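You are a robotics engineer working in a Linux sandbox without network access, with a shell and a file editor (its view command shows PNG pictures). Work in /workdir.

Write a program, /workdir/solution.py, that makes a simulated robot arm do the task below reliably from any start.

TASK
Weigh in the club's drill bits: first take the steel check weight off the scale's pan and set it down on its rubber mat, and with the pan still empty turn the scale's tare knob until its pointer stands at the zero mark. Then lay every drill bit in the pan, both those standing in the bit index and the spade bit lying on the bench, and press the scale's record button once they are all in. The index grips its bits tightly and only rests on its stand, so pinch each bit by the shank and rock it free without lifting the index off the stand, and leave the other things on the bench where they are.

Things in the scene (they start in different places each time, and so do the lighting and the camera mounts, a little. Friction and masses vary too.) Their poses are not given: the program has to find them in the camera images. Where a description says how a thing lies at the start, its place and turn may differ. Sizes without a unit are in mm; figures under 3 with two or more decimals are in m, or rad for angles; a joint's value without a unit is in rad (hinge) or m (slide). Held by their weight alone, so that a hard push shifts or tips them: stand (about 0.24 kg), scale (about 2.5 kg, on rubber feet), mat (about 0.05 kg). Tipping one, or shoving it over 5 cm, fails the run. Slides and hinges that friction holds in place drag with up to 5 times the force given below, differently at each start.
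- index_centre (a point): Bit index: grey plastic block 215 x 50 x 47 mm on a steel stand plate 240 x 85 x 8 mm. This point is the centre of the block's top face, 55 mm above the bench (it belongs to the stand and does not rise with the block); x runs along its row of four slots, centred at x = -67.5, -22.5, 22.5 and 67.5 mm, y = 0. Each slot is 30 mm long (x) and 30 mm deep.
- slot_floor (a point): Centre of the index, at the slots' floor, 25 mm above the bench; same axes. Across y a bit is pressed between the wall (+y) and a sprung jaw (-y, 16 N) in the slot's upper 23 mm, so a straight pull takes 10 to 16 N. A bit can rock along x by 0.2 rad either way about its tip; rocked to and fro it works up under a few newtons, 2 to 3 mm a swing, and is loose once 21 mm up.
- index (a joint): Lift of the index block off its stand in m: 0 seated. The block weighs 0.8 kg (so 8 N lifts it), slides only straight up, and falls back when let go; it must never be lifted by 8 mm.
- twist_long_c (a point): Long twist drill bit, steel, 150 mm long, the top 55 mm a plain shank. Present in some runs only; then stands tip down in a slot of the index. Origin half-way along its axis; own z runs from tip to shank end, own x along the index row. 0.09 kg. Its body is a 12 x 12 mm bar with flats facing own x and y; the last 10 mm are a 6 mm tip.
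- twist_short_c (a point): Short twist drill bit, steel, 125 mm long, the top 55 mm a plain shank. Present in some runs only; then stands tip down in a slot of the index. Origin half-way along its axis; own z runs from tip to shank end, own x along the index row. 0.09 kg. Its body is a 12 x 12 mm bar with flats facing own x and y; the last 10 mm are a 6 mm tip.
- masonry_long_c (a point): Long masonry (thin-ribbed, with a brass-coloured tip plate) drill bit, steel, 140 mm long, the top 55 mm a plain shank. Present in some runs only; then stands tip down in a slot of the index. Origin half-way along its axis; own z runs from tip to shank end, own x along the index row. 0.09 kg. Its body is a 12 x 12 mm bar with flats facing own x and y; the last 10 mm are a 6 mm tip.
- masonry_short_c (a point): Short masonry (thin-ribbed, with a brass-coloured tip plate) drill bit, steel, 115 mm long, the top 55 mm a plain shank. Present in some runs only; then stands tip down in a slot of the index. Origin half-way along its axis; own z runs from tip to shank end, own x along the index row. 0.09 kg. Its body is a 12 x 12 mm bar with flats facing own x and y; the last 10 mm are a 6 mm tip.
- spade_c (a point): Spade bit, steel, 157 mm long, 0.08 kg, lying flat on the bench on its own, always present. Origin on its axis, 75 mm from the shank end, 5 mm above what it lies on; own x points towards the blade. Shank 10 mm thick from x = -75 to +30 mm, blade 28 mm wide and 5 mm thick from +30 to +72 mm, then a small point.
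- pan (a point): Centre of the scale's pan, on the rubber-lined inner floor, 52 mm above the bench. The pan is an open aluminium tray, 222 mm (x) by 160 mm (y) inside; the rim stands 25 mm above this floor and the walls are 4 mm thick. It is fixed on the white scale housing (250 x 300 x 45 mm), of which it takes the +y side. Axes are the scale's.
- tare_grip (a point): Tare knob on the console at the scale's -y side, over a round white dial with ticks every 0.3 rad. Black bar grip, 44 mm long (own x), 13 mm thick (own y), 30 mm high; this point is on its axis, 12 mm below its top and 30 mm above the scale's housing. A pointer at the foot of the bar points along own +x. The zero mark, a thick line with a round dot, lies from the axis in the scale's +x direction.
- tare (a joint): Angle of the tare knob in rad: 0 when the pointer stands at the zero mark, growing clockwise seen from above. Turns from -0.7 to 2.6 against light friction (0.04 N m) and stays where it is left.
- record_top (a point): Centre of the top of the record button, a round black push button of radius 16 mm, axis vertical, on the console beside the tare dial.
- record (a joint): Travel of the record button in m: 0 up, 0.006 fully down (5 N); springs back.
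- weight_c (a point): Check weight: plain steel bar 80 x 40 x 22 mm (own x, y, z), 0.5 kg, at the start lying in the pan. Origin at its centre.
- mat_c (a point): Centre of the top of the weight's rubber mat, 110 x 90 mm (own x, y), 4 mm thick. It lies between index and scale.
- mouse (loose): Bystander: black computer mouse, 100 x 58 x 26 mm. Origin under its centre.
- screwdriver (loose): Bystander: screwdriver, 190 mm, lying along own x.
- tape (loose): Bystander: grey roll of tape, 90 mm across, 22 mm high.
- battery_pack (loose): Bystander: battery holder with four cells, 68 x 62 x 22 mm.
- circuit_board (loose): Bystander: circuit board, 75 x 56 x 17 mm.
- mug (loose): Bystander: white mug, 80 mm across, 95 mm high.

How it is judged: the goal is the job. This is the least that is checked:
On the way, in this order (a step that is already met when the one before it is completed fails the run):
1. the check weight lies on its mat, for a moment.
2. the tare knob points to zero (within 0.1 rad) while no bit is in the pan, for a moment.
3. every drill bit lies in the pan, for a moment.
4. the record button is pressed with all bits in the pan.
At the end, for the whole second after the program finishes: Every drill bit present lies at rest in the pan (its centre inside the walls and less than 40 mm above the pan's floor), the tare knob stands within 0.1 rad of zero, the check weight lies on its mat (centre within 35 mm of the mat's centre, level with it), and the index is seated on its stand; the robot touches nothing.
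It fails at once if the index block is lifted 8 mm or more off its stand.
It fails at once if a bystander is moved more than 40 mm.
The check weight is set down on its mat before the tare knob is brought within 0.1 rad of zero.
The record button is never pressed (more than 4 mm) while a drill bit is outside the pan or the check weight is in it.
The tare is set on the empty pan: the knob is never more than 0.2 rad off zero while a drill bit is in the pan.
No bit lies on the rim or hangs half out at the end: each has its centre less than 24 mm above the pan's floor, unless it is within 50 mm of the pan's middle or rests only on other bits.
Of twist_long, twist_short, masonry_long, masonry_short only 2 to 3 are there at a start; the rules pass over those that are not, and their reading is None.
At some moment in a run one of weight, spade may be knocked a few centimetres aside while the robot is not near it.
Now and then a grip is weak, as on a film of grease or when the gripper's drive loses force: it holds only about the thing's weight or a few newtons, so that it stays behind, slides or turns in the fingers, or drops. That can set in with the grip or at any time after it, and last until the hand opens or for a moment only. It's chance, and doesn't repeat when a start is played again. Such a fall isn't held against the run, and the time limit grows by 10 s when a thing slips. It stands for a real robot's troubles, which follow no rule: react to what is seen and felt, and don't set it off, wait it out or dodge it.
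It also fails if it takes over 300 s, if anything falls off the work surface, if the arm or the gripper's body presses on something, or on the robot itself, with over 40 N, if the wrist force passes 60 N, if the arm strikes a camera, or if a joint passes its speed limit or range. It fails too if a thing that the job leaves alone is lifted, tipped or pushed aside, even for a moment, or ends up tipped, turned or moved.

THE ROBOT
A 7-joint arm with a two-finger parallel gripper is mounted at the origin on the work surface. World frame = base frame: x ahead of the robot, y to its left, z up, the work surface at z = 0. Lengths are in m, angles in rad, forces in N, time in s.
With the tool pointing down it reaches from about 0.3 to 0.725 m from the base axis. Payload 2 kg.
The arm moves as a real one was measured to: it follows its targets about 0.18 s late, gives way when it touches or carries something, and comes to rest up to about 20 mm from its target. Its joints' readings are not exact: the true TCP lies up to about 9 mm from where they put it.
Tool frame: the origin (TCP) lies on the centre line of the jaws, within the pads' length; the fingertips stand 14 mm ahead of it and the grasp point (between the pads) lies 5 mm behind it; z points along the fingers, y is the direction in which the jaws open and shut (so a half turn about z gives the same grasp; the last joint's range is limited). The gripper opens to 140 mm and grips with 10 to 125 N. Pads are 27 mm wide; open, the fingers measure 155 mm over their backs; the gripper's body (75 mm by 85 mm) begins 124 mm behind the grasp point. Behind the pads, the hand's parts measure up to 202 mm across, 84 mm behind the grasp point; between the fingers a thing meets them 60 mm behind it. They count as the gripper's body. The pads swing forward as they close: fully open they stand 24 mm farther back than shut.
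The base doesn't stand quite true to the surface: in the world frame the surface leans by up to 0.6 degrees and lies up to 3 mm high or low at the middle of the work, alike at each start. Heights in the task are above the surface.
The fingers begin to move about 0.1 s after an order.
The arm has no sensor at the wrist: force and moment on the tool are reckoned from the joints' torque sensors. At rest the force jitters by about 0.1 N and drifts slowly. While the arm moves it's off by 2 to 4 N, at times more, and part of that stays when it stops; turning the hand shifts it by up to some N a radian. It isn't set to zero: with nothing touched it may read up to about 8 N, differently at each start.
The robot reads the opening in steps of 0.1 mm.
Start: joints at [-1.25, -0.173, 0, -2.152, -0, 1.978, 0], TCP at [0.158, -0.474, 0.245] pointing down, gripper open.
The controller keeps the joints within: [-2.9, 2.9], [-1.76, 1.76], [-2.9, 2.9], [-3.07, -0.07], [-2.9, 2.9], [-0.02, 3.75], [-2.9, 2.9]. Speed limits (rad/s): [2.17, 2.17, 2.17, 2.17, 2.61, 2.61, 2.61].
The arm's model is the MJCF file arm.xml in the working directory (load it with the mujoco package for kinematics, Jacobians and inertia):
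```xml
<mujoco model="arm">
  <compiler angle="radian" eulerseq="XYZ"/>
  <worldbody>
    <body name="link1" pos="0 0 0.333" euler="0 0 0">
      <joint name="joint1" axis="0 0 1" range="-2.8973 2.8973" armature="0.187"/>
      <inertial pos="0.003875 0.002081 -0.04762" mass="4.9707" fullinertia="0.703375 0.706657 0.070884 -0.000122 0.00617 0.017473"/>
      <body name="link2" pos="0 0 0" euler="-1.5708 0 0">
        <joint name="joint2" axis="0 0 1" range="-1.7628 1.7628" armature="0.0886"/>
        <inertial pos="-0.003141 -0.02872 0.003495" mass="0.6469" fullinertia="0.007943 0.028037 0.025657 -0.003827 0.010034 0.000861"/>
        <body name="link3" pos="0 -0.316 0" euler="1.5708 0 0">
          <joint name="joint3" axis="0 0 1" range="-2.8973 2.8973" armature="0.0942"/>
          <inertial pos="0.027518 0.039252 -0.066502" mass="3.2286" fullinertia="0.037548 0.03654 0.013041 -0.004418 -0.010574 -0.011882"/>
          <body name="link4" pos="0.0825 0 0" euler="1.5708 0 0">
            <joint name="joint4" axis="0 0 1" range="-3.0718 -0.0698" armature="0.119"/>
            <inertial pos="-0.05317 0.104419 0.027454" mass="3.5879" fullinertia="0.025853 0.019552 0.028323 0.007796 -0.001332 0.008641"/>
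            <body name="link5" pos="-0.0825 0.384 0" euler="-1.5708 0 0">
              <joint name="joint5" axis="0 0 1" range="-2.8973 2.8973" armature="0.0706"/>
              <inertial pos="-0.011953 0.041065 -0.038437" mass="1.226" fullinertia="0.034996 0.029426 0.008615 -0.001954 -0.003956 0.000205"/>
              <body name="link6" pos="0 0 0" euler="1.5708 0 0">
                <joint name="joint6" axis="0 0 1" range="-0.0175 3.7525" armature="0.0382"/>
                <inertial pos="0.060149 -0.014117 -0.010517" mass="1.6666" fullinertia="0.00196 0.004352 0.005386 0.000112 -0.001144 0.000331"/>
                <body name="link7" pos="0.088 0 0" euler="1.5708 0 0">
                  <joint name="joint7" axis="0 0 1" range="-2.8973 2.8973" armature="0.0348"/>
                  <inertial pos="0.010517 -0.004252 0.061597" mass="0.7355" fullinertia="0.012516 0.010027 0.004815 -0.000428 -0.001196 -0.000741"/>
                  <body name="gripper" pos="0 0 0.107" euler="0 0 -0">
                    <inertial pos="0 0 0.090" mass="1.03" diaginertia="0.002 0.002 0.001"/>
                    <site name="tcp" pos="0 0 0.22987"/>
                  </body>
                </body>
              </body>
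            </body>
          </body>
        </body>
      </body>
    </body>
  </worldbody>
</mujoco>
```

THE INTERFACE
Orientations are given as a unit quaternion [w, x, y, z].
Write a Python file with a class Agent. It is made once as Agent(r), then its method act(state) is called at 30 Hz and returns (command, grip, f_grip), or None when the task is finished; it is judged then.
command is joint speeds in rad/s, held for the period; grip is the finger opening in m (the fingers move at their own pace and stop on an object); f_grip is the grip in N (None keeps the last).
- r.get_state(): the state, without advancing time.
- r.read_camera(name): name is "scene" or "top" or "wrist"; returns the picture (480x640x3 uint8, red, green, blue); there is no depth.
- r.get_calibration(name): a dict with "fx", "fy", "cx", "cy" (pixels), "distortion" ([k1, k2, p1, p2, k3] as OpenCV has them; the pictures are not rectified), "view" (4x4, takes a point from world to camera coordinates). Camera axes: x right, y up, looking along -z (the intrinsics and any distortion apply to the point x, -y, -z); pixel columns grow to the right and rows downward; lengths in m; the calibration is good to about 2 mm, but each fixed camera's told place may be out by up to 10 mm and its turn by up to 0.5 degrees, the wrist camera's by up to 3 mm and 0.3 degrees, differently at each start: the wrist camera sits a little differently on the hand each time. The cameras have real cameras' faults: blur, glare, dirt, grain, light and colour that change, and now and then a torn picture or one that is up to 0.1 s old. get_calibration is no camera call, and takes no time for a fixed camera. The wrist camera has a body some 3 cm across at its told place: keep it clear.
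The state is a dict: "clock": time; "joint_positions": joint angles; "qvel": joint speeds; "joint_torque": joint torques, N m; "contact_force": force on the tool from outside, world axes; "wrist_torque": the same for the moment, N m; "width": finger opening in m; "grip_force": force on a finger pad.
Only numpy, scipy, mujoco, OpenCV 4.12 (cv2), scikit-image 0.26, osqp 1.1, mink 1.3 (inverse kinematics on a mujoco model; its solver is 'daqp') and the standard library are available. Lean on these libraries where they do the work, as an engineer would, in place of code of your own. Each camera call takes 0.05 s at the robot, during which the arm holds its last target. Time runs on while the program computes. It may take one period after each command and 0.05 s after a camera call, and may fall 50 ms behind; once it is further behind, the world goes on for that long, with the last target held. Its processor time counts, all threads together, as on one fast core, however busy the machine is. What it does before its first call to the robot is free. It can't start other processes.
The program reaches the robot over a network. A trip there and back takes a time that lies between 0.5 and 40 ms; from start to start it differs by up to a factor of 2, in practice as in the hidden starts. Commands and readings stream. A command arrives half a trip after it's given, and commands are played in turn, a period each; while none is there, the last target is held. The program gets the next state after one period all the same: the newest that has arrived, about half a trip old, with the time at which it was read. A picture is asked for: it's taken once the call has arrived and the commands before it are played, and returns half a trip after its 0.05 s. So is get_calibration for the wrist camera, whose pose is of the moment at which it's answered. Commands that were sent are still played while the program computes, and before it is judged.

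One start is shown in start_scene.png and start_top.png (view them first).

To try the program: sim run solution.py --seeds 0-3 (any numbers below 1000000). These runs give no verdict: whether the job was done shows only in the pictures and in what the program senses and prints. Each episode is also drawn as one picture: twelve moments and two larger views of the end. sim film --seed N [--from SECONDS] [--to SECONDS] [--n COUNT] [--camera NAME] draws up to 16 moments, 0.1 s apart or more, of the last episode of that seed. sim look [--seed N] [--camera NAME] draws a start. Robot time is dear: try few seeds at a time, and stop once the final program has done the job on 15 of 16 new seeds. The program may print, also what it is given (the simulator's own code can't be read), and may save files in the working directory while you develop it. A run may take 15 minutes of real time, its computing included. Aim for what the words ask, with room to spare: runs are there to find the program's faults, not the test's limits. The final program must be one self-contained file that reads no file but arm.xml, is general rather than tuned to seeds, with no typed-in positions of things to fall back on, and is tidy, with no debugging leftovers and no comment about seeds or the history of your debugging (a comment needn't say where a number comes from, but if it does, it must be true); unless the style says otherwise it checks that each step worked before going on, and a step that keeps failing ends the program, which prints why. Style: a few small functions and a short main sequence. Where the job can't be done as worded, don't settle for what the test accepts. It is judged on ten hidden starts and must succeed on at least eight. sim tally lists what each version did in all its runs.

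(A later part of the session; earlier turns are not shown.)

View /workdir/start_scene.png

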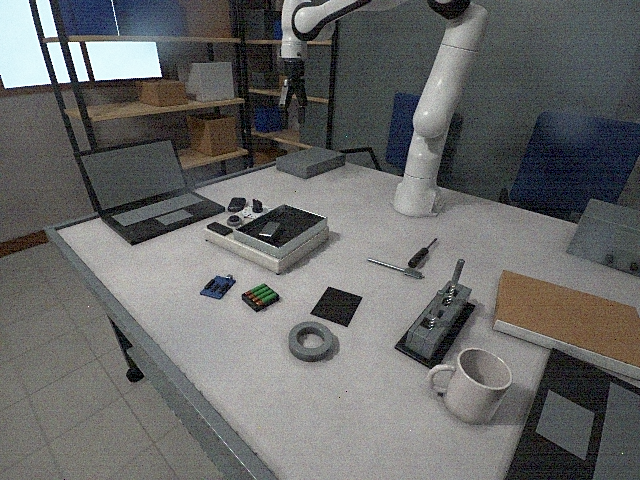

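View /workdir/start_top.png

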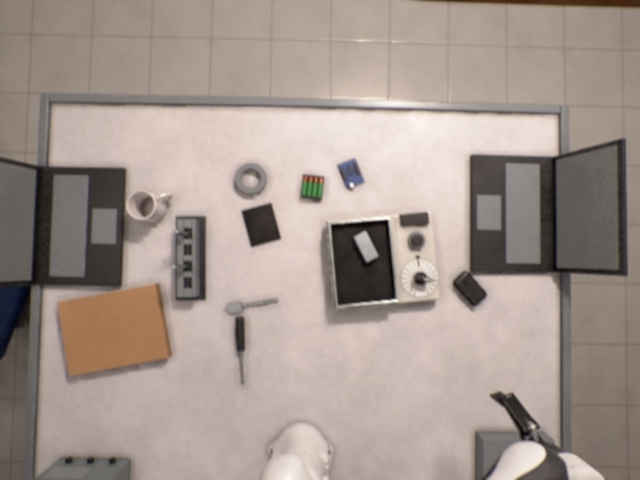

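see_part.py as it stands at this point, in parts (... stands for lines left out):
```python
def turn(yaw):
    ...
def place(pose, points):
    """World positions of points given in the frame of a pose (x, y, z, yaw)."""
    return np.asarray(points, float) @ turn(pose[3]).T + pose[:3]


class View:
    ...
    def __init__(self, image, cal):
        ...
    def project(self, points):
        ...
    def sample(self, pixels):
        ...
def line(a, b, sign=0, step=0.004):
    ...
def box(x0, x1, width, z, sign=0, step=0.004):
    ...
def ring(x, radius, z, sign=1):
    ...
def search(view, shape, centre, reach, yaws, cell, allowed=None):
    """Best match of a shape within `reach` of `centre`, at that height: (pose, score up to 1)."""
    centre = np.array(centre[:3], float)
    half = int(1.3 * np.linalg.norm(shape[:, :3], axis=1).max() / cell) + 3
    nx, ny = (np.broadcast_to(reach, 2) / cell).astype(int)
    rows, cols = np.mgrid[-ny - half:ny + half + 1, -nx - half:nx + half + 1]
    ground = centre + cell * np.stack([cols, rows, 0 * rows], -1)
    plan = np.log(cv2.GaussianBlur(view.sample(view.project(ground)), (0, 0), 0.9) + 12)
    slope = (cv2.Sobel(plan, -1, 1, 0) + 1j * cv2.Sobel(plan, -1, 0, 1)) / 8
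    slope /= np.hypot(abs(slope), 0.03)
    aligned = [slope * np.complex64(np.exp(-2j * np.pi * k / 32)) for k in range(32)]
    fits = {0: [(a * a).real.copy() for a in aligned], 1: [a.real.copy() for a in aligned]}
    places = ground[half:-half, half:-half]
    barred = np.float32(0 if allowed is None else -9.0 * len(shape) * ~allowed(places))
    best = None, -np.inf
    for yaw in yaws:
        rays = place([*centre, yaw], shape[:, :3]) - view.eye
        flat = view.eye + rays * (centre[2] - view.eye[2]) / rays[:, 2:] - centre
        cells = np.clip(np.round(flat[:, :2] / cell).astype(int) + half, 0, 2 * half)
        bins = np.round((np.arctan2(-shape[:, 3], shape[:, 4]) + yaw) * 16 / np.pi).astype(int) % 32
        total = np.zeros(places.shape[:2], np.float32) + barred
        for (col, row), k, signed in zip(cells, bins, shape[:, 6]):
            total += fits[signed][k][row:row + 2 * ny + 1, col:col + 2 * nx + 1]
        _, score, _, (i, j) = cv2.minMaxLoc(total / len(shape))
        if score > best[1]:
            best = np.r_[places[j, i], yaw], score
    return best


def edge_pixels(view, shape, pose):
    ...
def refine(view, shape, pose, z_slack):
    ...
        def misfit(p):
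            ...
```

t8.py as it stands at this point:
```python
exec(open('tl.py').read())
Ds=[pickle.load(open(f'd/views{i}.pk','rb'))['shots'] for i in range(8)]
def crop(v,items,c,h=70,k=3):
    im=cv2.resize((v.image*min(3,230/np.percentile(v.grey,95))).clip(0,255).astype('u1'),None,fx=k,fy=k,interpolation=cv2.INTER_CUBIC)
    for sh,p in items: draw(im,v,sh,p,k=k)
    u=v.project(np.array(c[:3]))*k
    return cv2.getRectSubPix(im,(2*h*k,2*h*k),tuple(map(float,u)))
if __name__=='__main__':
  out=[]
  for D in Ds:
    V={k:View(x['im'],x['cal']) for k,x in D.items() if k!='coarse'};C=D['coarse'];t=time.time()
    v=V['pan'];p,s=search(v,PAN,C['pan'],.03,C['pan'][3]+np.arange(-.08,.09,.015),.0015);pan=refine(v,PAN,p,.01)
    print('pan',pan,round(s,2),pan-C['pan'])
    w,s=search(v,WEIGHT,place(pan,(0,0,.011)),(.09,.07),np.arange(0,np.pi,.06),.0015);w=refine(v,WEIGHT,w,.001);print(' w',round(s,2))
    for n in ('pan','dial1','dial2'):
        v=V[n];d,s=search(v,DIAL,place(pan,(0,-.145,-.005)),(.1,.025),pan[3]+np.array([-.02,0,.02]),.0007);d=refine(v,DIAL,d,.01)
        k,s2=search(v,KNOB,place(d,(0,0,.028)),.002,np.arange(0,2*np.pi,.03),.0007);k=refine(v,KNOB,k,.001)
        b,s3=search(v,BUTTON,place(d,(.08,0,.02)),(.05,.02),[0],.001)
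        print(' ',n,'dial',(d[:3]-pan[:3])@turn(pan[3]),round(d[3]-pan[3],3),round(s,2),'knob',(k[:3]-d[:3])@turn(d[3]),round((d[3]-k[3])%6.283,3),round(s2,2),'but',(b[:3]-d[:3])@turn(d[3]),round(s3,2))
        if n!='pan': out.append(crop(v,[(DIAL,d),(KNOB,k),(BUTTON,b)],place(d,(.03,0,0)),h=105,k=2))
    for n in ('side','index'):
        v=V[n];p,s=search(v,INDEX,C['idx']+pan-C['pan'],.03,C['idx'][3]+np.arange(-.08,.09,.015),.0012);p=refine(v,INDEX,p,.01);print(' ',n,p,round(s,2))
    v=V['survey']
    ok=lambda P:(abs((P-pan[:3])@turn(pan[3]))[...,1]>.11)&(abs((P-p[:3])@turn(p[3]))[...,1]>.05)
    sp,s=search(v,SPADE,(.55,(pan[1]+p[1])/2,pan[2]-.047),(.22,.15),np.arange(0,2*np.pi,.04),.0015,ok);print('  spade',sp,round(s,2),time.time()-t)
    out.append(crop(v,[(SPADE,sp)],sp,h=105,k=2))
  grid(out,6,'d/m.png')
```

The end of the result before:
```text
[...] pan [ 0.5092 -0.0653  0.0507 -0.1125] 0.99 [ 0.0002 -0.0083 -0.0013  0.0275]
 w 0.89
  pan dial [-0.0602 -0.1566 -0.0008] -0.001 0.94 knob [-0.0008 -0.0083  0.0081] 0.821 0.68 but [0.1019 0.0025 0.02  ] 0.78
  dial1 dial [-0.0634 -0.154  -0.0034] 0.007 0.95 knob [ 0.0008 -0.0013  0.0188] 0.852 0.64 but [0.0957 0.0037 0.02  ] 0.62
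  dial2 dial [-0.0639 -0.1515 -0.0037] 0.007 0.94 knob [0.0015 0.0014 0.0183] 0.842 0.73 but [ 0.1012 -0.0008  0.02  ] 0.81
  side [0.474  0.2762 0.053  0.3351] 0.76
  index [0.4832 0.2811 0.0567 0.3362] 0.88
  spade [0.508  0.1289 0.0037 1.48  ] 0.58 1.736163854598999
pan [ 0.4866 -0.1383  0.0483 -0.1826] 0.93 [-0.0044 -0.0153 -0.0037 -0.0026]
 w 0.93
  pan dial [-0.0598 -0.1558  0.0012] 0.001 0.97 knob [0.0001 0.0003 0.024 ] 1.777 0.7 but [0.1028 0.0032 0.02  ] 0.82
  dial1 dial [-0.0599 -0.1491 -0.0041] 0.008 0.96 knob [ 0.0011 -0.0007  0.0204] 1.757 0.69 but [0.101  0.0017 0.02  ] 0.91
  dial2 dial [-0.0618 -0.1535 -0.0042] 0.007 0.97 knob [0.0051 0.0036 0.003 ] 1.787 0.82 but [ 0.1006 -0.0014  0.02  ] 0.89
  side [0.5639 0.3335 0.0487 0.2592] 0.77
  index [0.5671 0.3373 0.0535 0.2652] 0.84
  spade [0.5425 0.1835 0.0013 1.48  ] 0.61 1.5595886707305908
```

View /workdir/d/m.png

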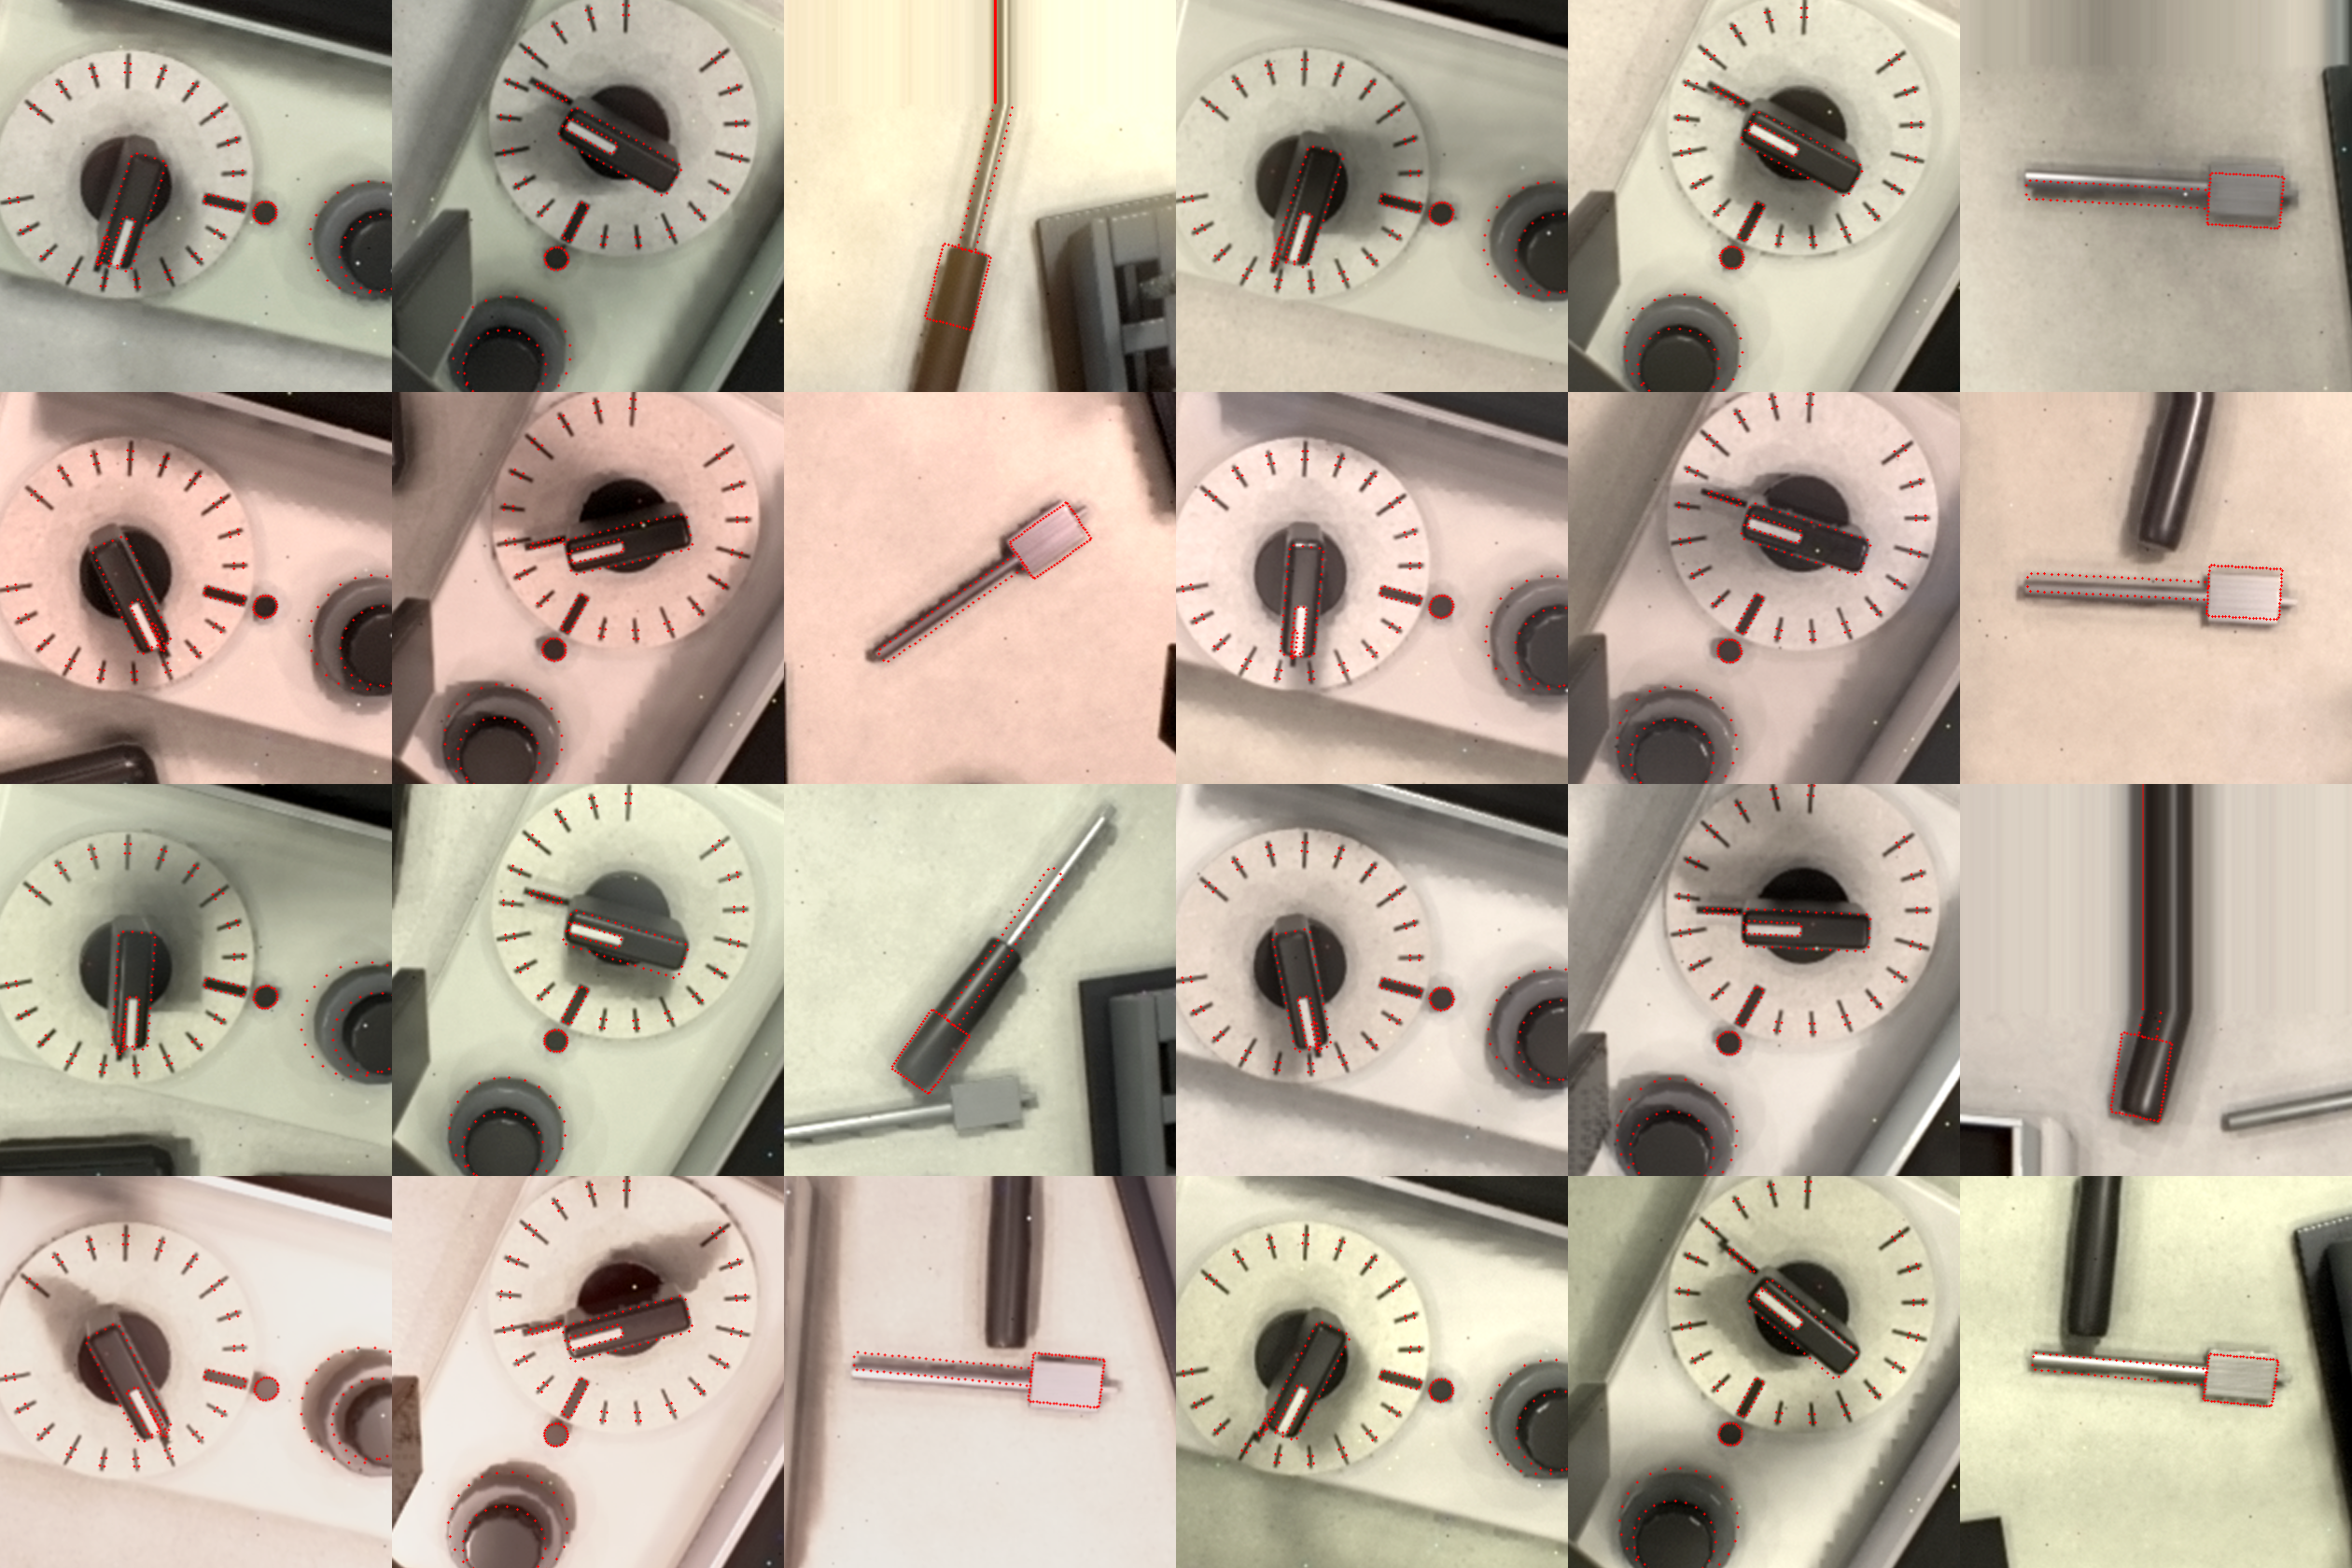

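```bash
cd /workdir; cat > see_part.py <<'E'
def turn(yaw):
    return Rotation.from_euler("z", yaw).as_matrix()


def place(pose, points):
    """World positions of points given in the frame of a pose (x, y, z, yaw)."""
    return np.asarray(points, float) @ turn(pose[3]).T + pose[:3]


def local(pose, points):
    return (points - pose[:3]) @ turn(pose[3])


class View:
    """A grey picture with its calibration."""

    def __init__(self, image, cal):
        self.grey = np.float32(image).mean(2)
        self.cal = cal
        self.view = np.array(cal["view"], float)
        self.eye = np.linalg.inv(self.view)[:3, 3]

    def project(self, points):
        cam = (points @ self.view[:3, :3].T + self.view[:3, 3]) * [1, -1, -1]
        x, y = cam[..., 0] / cam[..., 2], cam[..., 1] / cam[..., 2]
        k1, k2, p1, p2, k3 = self.cal["distortion"]
        r2 = np.minimum(x * x + y * y, 1.5)
        gain = 1 + r2 * (k1 + r2 * (k2 + r2 * k3))
        x, y = x * gain + 2 * p1 * x * y + p2 * (r2 + 2 * x * x), y * gain + 2 * p2 * x * y + p1 * (r2 + 2 * y * y)
        return np.stack([x * self.cal["fx"] + self.cal["cx"], y * self.cal["fy"] + self.cal["cy"]], -1)

    def edges(self, points, directions):
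        """Where edge points fall in the picture, and the edges' normals there."""
        pixels = self.project(points)
        along = self.project(points + 1e-4 * directions) - pixels
        return pixels, along[..., ::-1] * [-1, 1] / np.linalg.norm(along, axis=-1, keepdims=True)

    def brightness(self, points):
        return sample(self.grey, self.project(points))


def sample(image, pixels):
    """Values of an image at pixels; NaN outside it."""
    return cv2.remap(image, np.float32(pixels), None, cv2.INTER_LINEAR, borderValue=np.nan)


def slopes(grey):
    """Brightness gradients as complex numbers; any clear edge has a length near 1."""
    smooth = np.log(cv2.GaussianBlur(grey, (0, 0), 0.8) + 8)
    slope = np.nan_to_num(cv2.Sobel(smooth, -1, 1, 0) + 1j * cv2.Sobel(smooth, -1, 0, 1)) / 8
    return slope / np.hypot(abs(slope), EPS)
EPS=0.02


def line(a, b, signed=False, step=0.004):
    """Rows of point, direction and sign along an edge; a signed edge is dark on its left."""
    a, b = np.array(a, float), np.array(b, float)
    length = np.linalg.norm(b - a)
    count = max(1, round(length / step))
    return np.array([[*(a + (b - a) * (i + 0.5) / count), *((b - a) / length), signed] for i in range(count)])


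def box(x0, x1, width, z, signed=False, step=0.004):
    """A rectangle's edges; signed, it is dark inside, or bright inside if the width is negative."""
    corners = [(x0, -width / 2, z), (x1, -width / 2, z), (x1, width / 2, z), (x0, width / 2, z)]
    return np.vstack([line(corners[i - 1], corners[i], signed, step) for i in range(4)])


def ring(x, radius, z, signed=False):
    return np.array([[x + radius * np.cos(a), radius * np.sin(a), z, -np.sin(a), np.cos(a), 0, signed]
                     for a in np.linspace(0, 2 * np.pi, 24, endpoint=False)])


def search(view, shape, centre, reach, yaws, cell, allowed=None):
    """Best match of a shape within `reach` of `centre`, at that height: (pose, score up to 1)."""
    centre = np.array(centre[:3], float)
    half = int(1.3 * np.linalg.norm(shape[:, :3], axis=1).max() / cell) + 3
    nx, ny = (np.broadcast_to(reach, 2) / cell).astype(int)
    rows, cols = np.mgrid[-ny - half:ny + half + 1, -nx - half:nx + half + 1]
    ground = centre + cell * np.stack([cols, rows, 0 * rows], -1)
    slope = slopes(view.brightness(ground))
    aligned = [slope * np.complex64(np.exp(-2j * np.pi * k / 32)) for k in range(32)]
    fits = {0: [(a * a).real.copy() for a in aligned], 1: [a.real.copy() for a in aligned]}
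    places = ground[half:-half, half:-half]
    barred = np.float32(0 if allowed is None else -9.0 * len(shape) * ~allowed(places))
    best = None, -np.inf
    for yaw in yaws:
        rays = place([*centre, yaw], shape[:, :3]) - view.eye
        flat = view.eye + rays * (centre[2] - view.eye[2]) / rays[:, 2:] - centre
        cells = np.clip(np.round(flat[:, :2] / cell).astype(int) + half, 0, 2 * half)
        bins = np.round((np.arctan2(-shape[:, 3], shape[:, 4]) + yaw) * 16 / np.pi).astype(int) % 32
        total = np.zeros(places.shape[:2], np.float32) + barred
        for (col, row), k, signed in zip(cells, bins, shape[:, 6]):
            total += fits[signed][k][row:row + 2 * ny + 1, col:col + 2 * nx + 1]
        _, score, _, (i, j) = cv2.minMaxLoc(total / len(shape))
        if score > best[1]:
            best = np.r_[places[j, i], yaw], score
    return best


def refine(view, shape, pose, free_height=False):
    """Pulls a pose onto the picture's edges; with `free_height` the shape's size gives its height."""
    first = np.array(pose)
    for span in (4, 3, 2) if free_height else (2.5, 2):
        pixels, normals = view.edges(place(pose, shape[:, :3]), shape[:, 3:6] @ turn(pose[3]).T)
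        steps = np.arange(-span - 1, span + 1.1, 0.25)
        profile = np.nan_to_num(sample(view.grey, pixels[:, None] + steps[:, None] * normals[:, None]))
        slope = gaussian_filter1d(profile, 2.5, order=1)
        slope = np.where(shape[:, 6:], slope, abs(slope))
        peak = np.argmax(slope * np.exp(-0.25 * (steps / span) ** 2), axis=1)
        weight = np.clip(slope[np.arange(len(shape)), peak] / (profile.mean(1) + 8) / 0.015, 0, 1)
        found = pixels + steps[peak, None] * normals
        slack = np.array([0.01, 0.01, 0.03 if free_height else 1e-5, 0.3])

        def misfit(change):
            miss = np.sum((view.project(place(first + change * slack, shape[:, :3])) - found) * normals, axis=1)
            return np.r_[weight * miss, change]
        pose = first + slack * least_squares(misfit, (pose - first) / slack, loss="cauchy", f_scale=0.7).x
    return pose


def standing_bits(sightings):
    """Bits in the index from (view, index pose) pairs: {slot x: (lean, top's distance from the floor)}."""
    lean, length, foot = (a.reshape(-1, 1) for a in np.meshgrid(
        np.arange(-0.22, 0.221, 0.01), np.arange(0.11, 0.176, 0.002), [-0.003, 0, 0.003]))
    up = np.stack([np.sin(lean), 0 * lean, np.cos(lean)], -1)
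    around = ring(0, 0.0062, 0)
    down = np.linspace(0.004, 0.052, 12)[:, None]
    bits = {}
    for slot in SLOTS:
        top = np.stack([slot + foot, 0 * foot, 0 * foot - 0.03], -1) + up * length[..., None]
        score = 0
        for view, index in sightings:
            side = np.cross(local(index, view.eye) - top, up)
            side *= 0.0063 / np.linalg.norm(side, axis=-1, keepdims=True)
            points = np.hstack([top + around[:, :3], top - up * down + side, top - up * down - side])
            directions = np.hstack([around[:, 3:6] + 0 * top, np.repeat(up, 24, axis=1)])
            pixels, normals = view.edges(place(index, points), directions @ turn(index[3]).T)
            slope = slopes(view.grey)
            slope = np.nan_to_num(sample(slope.real.copy(), pixels) + 1j * sample(slope.imag.copy(), pixels))
            score += ((slope * (normals @ [1, -1j])) ** 2).real.mean(1) / len(sightings)
        best = np.argmax(score)
        bits[slot] = lean[best, 0], length[best, 0], foot[best, 0], score[best]
    return bits
E
cat > shapes_part.py <<'E'
SLOTS = (-0.0675, -0.0225, 0.0225, 0.0675)
PAN = box(-0.111, 0.111, 0.160, 0.025, True, 0.006)
MAT = box(-0.055, 0.055, 0.090, 0, True)
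WEIGHT = box(-0.04, 0.04, 0.04, 0.011)
STAND = box(-0.12, 0.12, 0.085, -0.047, True, 0.006)
INDEX = np.vstack([STAND, box(-0.1075, 0.1075, 0.05, 0, False, 0.008)]
                  + [line((x + s * 0.015, -s * 0.006, 0), (x + s * 0.015, s * 0.006, 0), True, 0.002)
                     for x in SLOTS for s in (-1, 1)])
SPADE = np.vstack([box(-0.126, -0.021, 0.01, 0), box(-0.021, 0.021, 0.028, 0.002, False, 0.002)])
DIAL = np.vstack([ring(0.058, 0.0047, 0, True), box(0.033, 0.049, 0.004, 0, True, 0.002)]
                 + [box(0.041, 0.048, 0.002, 0, True, 0.0035)[[1, 2, 4, 5]] @ block_diag(turn(a).T, turn(a).T, 1)
                    for a in 0.3 * np.r_[-9:0, 1:10]])
KNOB = np.vstack([box(-0.022, 0.022, 0.013, 0.012, False, 0.003), box(0.002, 0.021, -0.0045, 0.012, True, 0.0015)])
BUTTON = np.vstack([ring(0, 0.0155, 0), ring(0, 0.023, -0.012, True)])
E
cat > t8.py <<'E'
exec(open('tl.py').read())
Ds=[pickle.load(open(f'd/views{i}.pk','rb'))['shots'] for i in range(8)]
def crop(v,items,c,h=70,k=3):
    im=cv2.resize((np.dstack([v.grey]*3)*min(3,230/np.percentile(v.grey,95))).clip(0,255).astype('u1'),None,fx=k,fy=k,interpolation=cv2.INTER_CUBIC)
    for sh,p in items: draw(im,v,sh,p,k=k)
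    u=v.project(np.array(c[:3]))*k
    return cv2.getRectSubPix(im,(int(2*h*k),int(2*h*k)),tuple(map(float,u)))
if __name__=='__main__':
  out=[]
  for D in Ds:
    V={k:View(x['im'],x['cal']) for k,x in D.items() if k!='coarse'};C=D['coarse'];t=time.time()
    v=V['pan'];p,s=search(v,PAN,C['pan'],.04,C['pan'][3]+np.arange(-.08,.09,.015),.0015);pan=refine(v,PAN,p,True)
    print('pan',pan,round(s,2),pan-C['pan'])
    for n in ('pan','dial1','dial2'):
        v=V[n];d,s=search(v,DIAL,place(pan,(0,-.145,-.005)),(.1,.025),pan[3]+np.array([-.02,0,.02]),.0007);d=refine(v,DIAL,d)
        k,s2=search(v,KNOB,place(d,(0,0,.028)),.0025,np.arange(0,2*np.pi,.03),.0007);k=refine(v,KNOB,k)
        b,s3=search(v,BUTTON,place(d,(.08,0,.02)),(.05,.02),[0],.001)
        print(' ',n,'dial',(d[:3]-pan[:3])@turn(pan[3]),round(d[3]-pan[3],3),round(s,2),'knob',(k[:3]-d[:3])@turn(d[3]),round((d[3]-k[3])%6.283,3),round(s2,2),'but',(b[:3]-d[:3])@turn(d[3]),round(s3,2))
        if n=='dial2': out.append(crop(v,[(DIAL,d),(KNOB,k),(BUTTON,b)],place(d,(.045,0,0)),h=130,k=2))
    S=[]
    for n in ('side','index'):
        v=V[n];p,s=search(v,INDEX,C['idx']+pan-C['pan'],.03,C['idx'][3]+np.arange(-.08,.09,.015),.0012);p=refine(v,INDEX,p,True);S.append((v,p))
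    t=time.time();B=standing_bits(S);print('  ',time.time()-t)
    for nm,b in (('both',B),('side',standing_bits(S[:1]))): print('  ',nm,*[np.round(x,3) for x in b.values()])
    for v,p in S:
        out.append(crop(v,[(INDEX,p)]+[(ring(0,.0062,0),np.r_[place(p,(x+f+L*np.sin(a),0,L*np.cos(a)-.03)),0]) for x,(a,L,f,s) in B.items() if s>.3],place(p,(0,0,.04)),h=130,k=2))
    v=V['survey']
    def ok(P):
        b=cv2.blur(np.nan_to_num(v.brightness(P)),(9,9))
        return (abs((P-pan[:3])@turn(pan[3]))[...,1]>.11)&(abs((P-p[:3])@turn(p[3]))[...,1]>.05)&(b>.5*np.median(b))
    a=(v,SPADE,(.55,(pan[1]+p[1])/2+.03,pan[2]-.047),(.22,.15),np.arange(0,2*np.pi,.04),.0015)
    sp,s=search(*a,ok);sp2,s2=search(*a,lambda P:ok(P)&(np.linalg.norm(P-sp[:3],axis=-1)>.03));print('  spade',sp,round(s,2),sp2,round(s2,2))
    sp=refine(v,SPADE,sp)
    out.append(crop(v,[(SPADE,sp),(SPADE[::3],sp2)],sp,h=130,k=2))
  grid(out[:16],4,'d/m.png');grid(out[16:],4,'d/m2.png')
E
python t8.py
```

View /workdir/d/m2.png

```text
pan [ 0.5209 -0.1133  0.05   -0.0835] 0.89 [ 0.0059 -0.0323 -0.002   0.0165]
  pan dial [-0.0594 -0.1584 -0.005 ] 0.003 0.96 knob [-0.0002  0.0024  0.028 ] 1.634 0.75 but [ 0.1082 -0.0007  0.02  ] 0.78
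  dial1 dial [-0.0647 -0.1511 -0.005 ] 0.01 0.97 knob [-0.0002  0.0017  0.028 ] 1.624 0.8 but [0.0999 0.0025 0.02  ] 0.77
  dial2 dial [-0.0613 -0.1502 -0.005 ] 0.01 0.97 knob [-0.0006  0.0011  0.028 ] 1.601 0.8 but [0.106  0.0009 0.02  ] 0.8
   0.8632681369781494
   both [ 0.04   0.144 -0.003  0.405] [-0.13   0.136  0.003  0.393] [-0.11   0.14  -0.003  0.319] [-0.18   0.126 -0.003  0.318]
   side [ 0.04   0.144 -0.003  0.605] [ 0.03   0.152 -0.003  0.525] [-0.1    0.174 -0.003  0.236] [0.15  0.164 0.003 0.231]
  spade [0.7345 0.0842 0.003  1.36  ] 0.52 [0.406  0.1697 0.003  2.88  ] 0.47
pan [ 0.6099 -0.1153  0.0467 -0.1746] 0.93 [ 0.0049 -0.0163 -0.0053  0.0054]
  pan dial [-0.0591 -0.1585 -0.005 ] 0.003 0.95 knob [0.0001 0.0018 0.028 ] 1.619 0.81 but [ 0.1068 -0.0025  0.02  ] 0.72
  dial1 dial [-0.0607 -0.1515 -0.005 ] 0.014 0.97 knob [-0.0004  0.0016  0.028 ] 1.602 0.81 but [0.096  0.0016 0.02  ] 0.68
  dial2 dial [-0.0619 -0.1518 -0.005 ] 0.013 0.96 knob [-0.0004  0.0006  0.028 ] 1.552 0.78 but [ 0.1004 -0.0007  0.02  ] 0.81
   0.9770870208740234
   both [0.01  0.128 0.    0.531] [-0.03   0.146  0.     0.399] [0.    0.166 0.003 0.26 ] [-0.01   0.116  0.     0.441]
   side [0.01  0.128 0.    0.644] [0.01  0.152 0.    0.51 ] [0.    0.166 0.003 0.509] [ 0.02   0.116 -0.003  0.789]
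  spade [ 0.415   0.1759 -0.0003  1.52  ] 0.61 [ 0.4     0.2104 -0.0003  3.6   ] 0.44
pan [ 0.4768 -0.2253  0.0466 -0.0694] 0.98 [-0.0022 -0.0153 -0.0054 -0.0094]
  pan dial [-0.0592 -0.1588 -0.005 ] 0.006 0.93 knob [-0.0007  0.0014  0.028 ] 0.782 0.76 but [ 0.1081 -0.0012  0.02  ] 0.82
  dial1 dial [-0.0571 -0.1502 -0.005 ] 0.013 0.97 knob [-0.0003  0.0014  0.028 ] 0.821 0.81 but [0.101  0.0012 0.02  ] 0.79
  dial2 dial [-0.0601 -0.1523 -0.005 ] 0.011 0.94 knob [-0.0002  0.0005  0.028 ] 0.845 0.81 but [ 0.1001 -0.0008  0.02  ] 0.84
   0.8317053318023682
   both [-0.01   0.118  0.003  0.562] [-0.21   0.172 -0.003  0.13 ] [0.01  0.124 0.    0.341] [-0.21   0.146  0.003  0.179]
   side [-0.01   0.118  0.003  0.703] [-0.22   0.118 -0.003  0.096] [0.01  0.124 0.    0.623] [-0.02   0.14  -0.003  0.329]
  spade [ 0.571   0.2005 -0.0004  2.2   ] 0.71 [ 0.742  -0.0635 -0.0004  6.2   ] 0.47
pan [ 0.4667 -0.1362  0.0496 -0.1499] 0.9 [-0.0123 -0.0192 -0.0024 -0.0099]
  pan dial [-0.0594 -0.1585 -0.005 ] 0.002 0.95 knob [0.0008 0.0017 0.028 ] 1.412 0.8 but [ 0.1074 -0.001   0.02  ] 0.75
  dial1 dial [-0.0596 -0.1519 -0.005 ] 0.013 0.97 knob [0.0001 0.0011 0.028 ] 1.398 0.76 but [0.1062 0.0006 0.02  ] 0.73
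  dial2 dial [-0.0622 -0.1517 -0.005 ] 0.011 0.97 knob [-0.0003  0.0008  0.028 ] 1.361 0.78 but [ 0.1002 -0.0002  0.02  ] 0.8
   0.8804886341094971
   both [0.    0.128 0.003 0.44 ] [-0.04   0.132  0.003  0.469] [0.22  0.146 0.003 0.234] [ 0.03   0.118 -0.003  0.391]
   side [0.02  0.128 0.    0.561] [ 0.04   0.142 -0.003  0.686] [-0.21   0.164 -0.003  0.225] [0.    0.118 0.    0.699]
  spade [0.454  0.1359 0.0026 1.52  ] 0.71 [0.652  0.2529 0.0026 0.08  ] 0.49
pan [ 0.5139 -0.2334  0.0467 -0.1619] 0.97 [ 0.0079 -0.0084 -0.0053  0.0181]
  pan dial [-0.0598 -0.1582 -0.005 ] 0.001 0.94 knob [0.0008 0.0016 0.028 ] 1.407 0.76 but [0.1029 0.0027 0.02  ] 0.72
  dial1 dial [-0.0613 -0.1552 -0.005 ] 0.01 0.96 knob [-0.0003  0.0012  0.028 ] 1.381 0.77 but [ 0.0966 -0.0025  0.02  ] 0.63
  dial2 dial [-0.0623 -0.1495 -0.005 ] 0.007 0.97 knob [0.001  0.0004 0.028 ] 1.388 0.72 but [ 0.1004 -0.0009  0.02  ] 0.85
   0.9427788257598877
   both [ 0.     0.132 -0.003  0.406] [0.13  0.172 0.003 0.285] [-0.07   0.124 -0.003  0.286] [0.11  0.174 0.003 0.16 ]
   side [0.    0.144 0.003 0.758] [-0.22   0.162  0.     0.234] [ 0.06   0.174 -0.003  0.348] [-0.07   0.172  0.003  0.239]
  spade [ 0.5695  0.102  -0.0003  1.72  ] 0.58 [ 0.4525  0.1185 -0.0003  2.48  ] 0.53
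pan [ 0.5245 -0.1039  0.0507 -0.0723] 0.92 [-0.0115 -0.0199 -0.0013 -0.0123]
  pan dial [-0.0599 -0.1585 -0.005 ] 0.0 0.95 knob [-0.0012  0.0016  0.028 ] 1.024 0.79 but [ 0.1071 -0.0001  0.02  ] 0.82
  dial1 dial [-0.0596 -0.1536 -0.005 ] 0.009 0.97 knob [0.0002 0.0016 0.028 ] 1.106 0.84 but [0.1009 0.0023 0.02  ] 0.82
  dial2 dial [-0.0631 -0.1525 -0.005 ] 0.008 0.97 knob [-0.0002  0.0006  0.028 ] 1.105 0.82 but [ 0.1011 -0.0007  0.02  ] 0.83
   1.2519078254699707
   both [-0.07   0.174  0.003  0.151] [-0.03   0.142  0.003  0.392] [ 0.01   0.128 -0.003  0.457] [-0.22   0.174 -0.003  0.14 ]
   side [-0.13   0.134 -0.003  0.182] [0.    0.142 0.    0.79 ] [-0.03   0.128  0.003  0.726] [-0.19   0.138 -0.003  0.304]
  spade [0.3865 0.2042 0.0037 1.76  ] 0.67 [0.619  0.2372 0.0037 3.16  ] 0.5
pan [ 0.5092 -0.0653  0.0507 -0.1125] 0.99 [ 0.0002 -0.0083 -0.0013  0.0275]
  pan dial [-0.0602 -0.1583 -0.005 ] -0.0 0.95 knob [-0.0007  0.001   0.028 ] 0.806 0.76 but [0.1079 0.0022 0.02  ] 0.71
  dial1 dial [-0.0631 -0.1543 -0.005 ] 0.007 0.96 knob [-0.0004  0.0014  0.028 ] 0.826 0.85 but [0.0926 0.0044 0.02  ] 0.6
  dial2 dial [-0.0636 -0.1513 -0.005 ] 0.006 0.96 knob [0.0005 0.0013 0.028 ] 0.911 0.75 but [ 0.1054 -0.0023  0.02  ] 0.71
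   1.0499789714813232
   both [-0.02   0.122  0.003  0.149] [-0.12   0.128  0.003  0.156] [-0.02   0.142  0.003  0.313] [ 0.02   0.126 -0.003  0.428]
   side [-0.22   0.174 -0.003  0.212] [-0.18   0.13   0.003  0.109] [-0.02   0.14   0.003  0.628] [ 0.02   0.126 -0.003  0.775]
  spade [0.5185 0.1799 0.0037 1.52  ] 0.64 [0.3745 0.1394 0.0037 3.08  ] 0.5
pan [ 0.4866 -0.1383  0.0483 -0.1826] 0.94 [-0.0044 -0.0153 -0.0037 -0.0026]
  pan dial [-0.0598 -0.1585 -0.005 ] 0.001 0.96 knob [0.0002 0.0019 0.028 ] 1.763 0.8 but [ 0.1088 -0.0018  0.02  ] 0.82
  dial1 dial [-0.0597 -0.1493 -0.005 ] 0.008 0.97 knob [-0.0001  0.0015  0.028 ] 1.759 0.79 but [0.101  0.0017 0.02  ] 0.85
  dial2 dial [-0.0615 -0.1534 -0.005 ] 0.007 0.97 knob [-0.0001  0.001   0.028 ] 1.739 0.83 but [0.1053 0.0004 0.02  ] 0.86
   1.3296079635620117
   both [0.02  0.154 0.    0.427] [-0.05   0.118  0.003  0.535] [-0.02   0.144  0.003  0.401] [-0.19   0.14  -0.003  0.207]
   side [ 0.04   0.154 -0.003  0.614] [-0.02   0.118  0.003  0.748] [-0.02   0.144  0.003  0.78 ] [-0.21   0.14  -0.003  0.159]
  spade [0.547  0.2345 0.0013 1.48  ] 0.64 [0.403  0.158  0.0013 3.    ] 0.5
```

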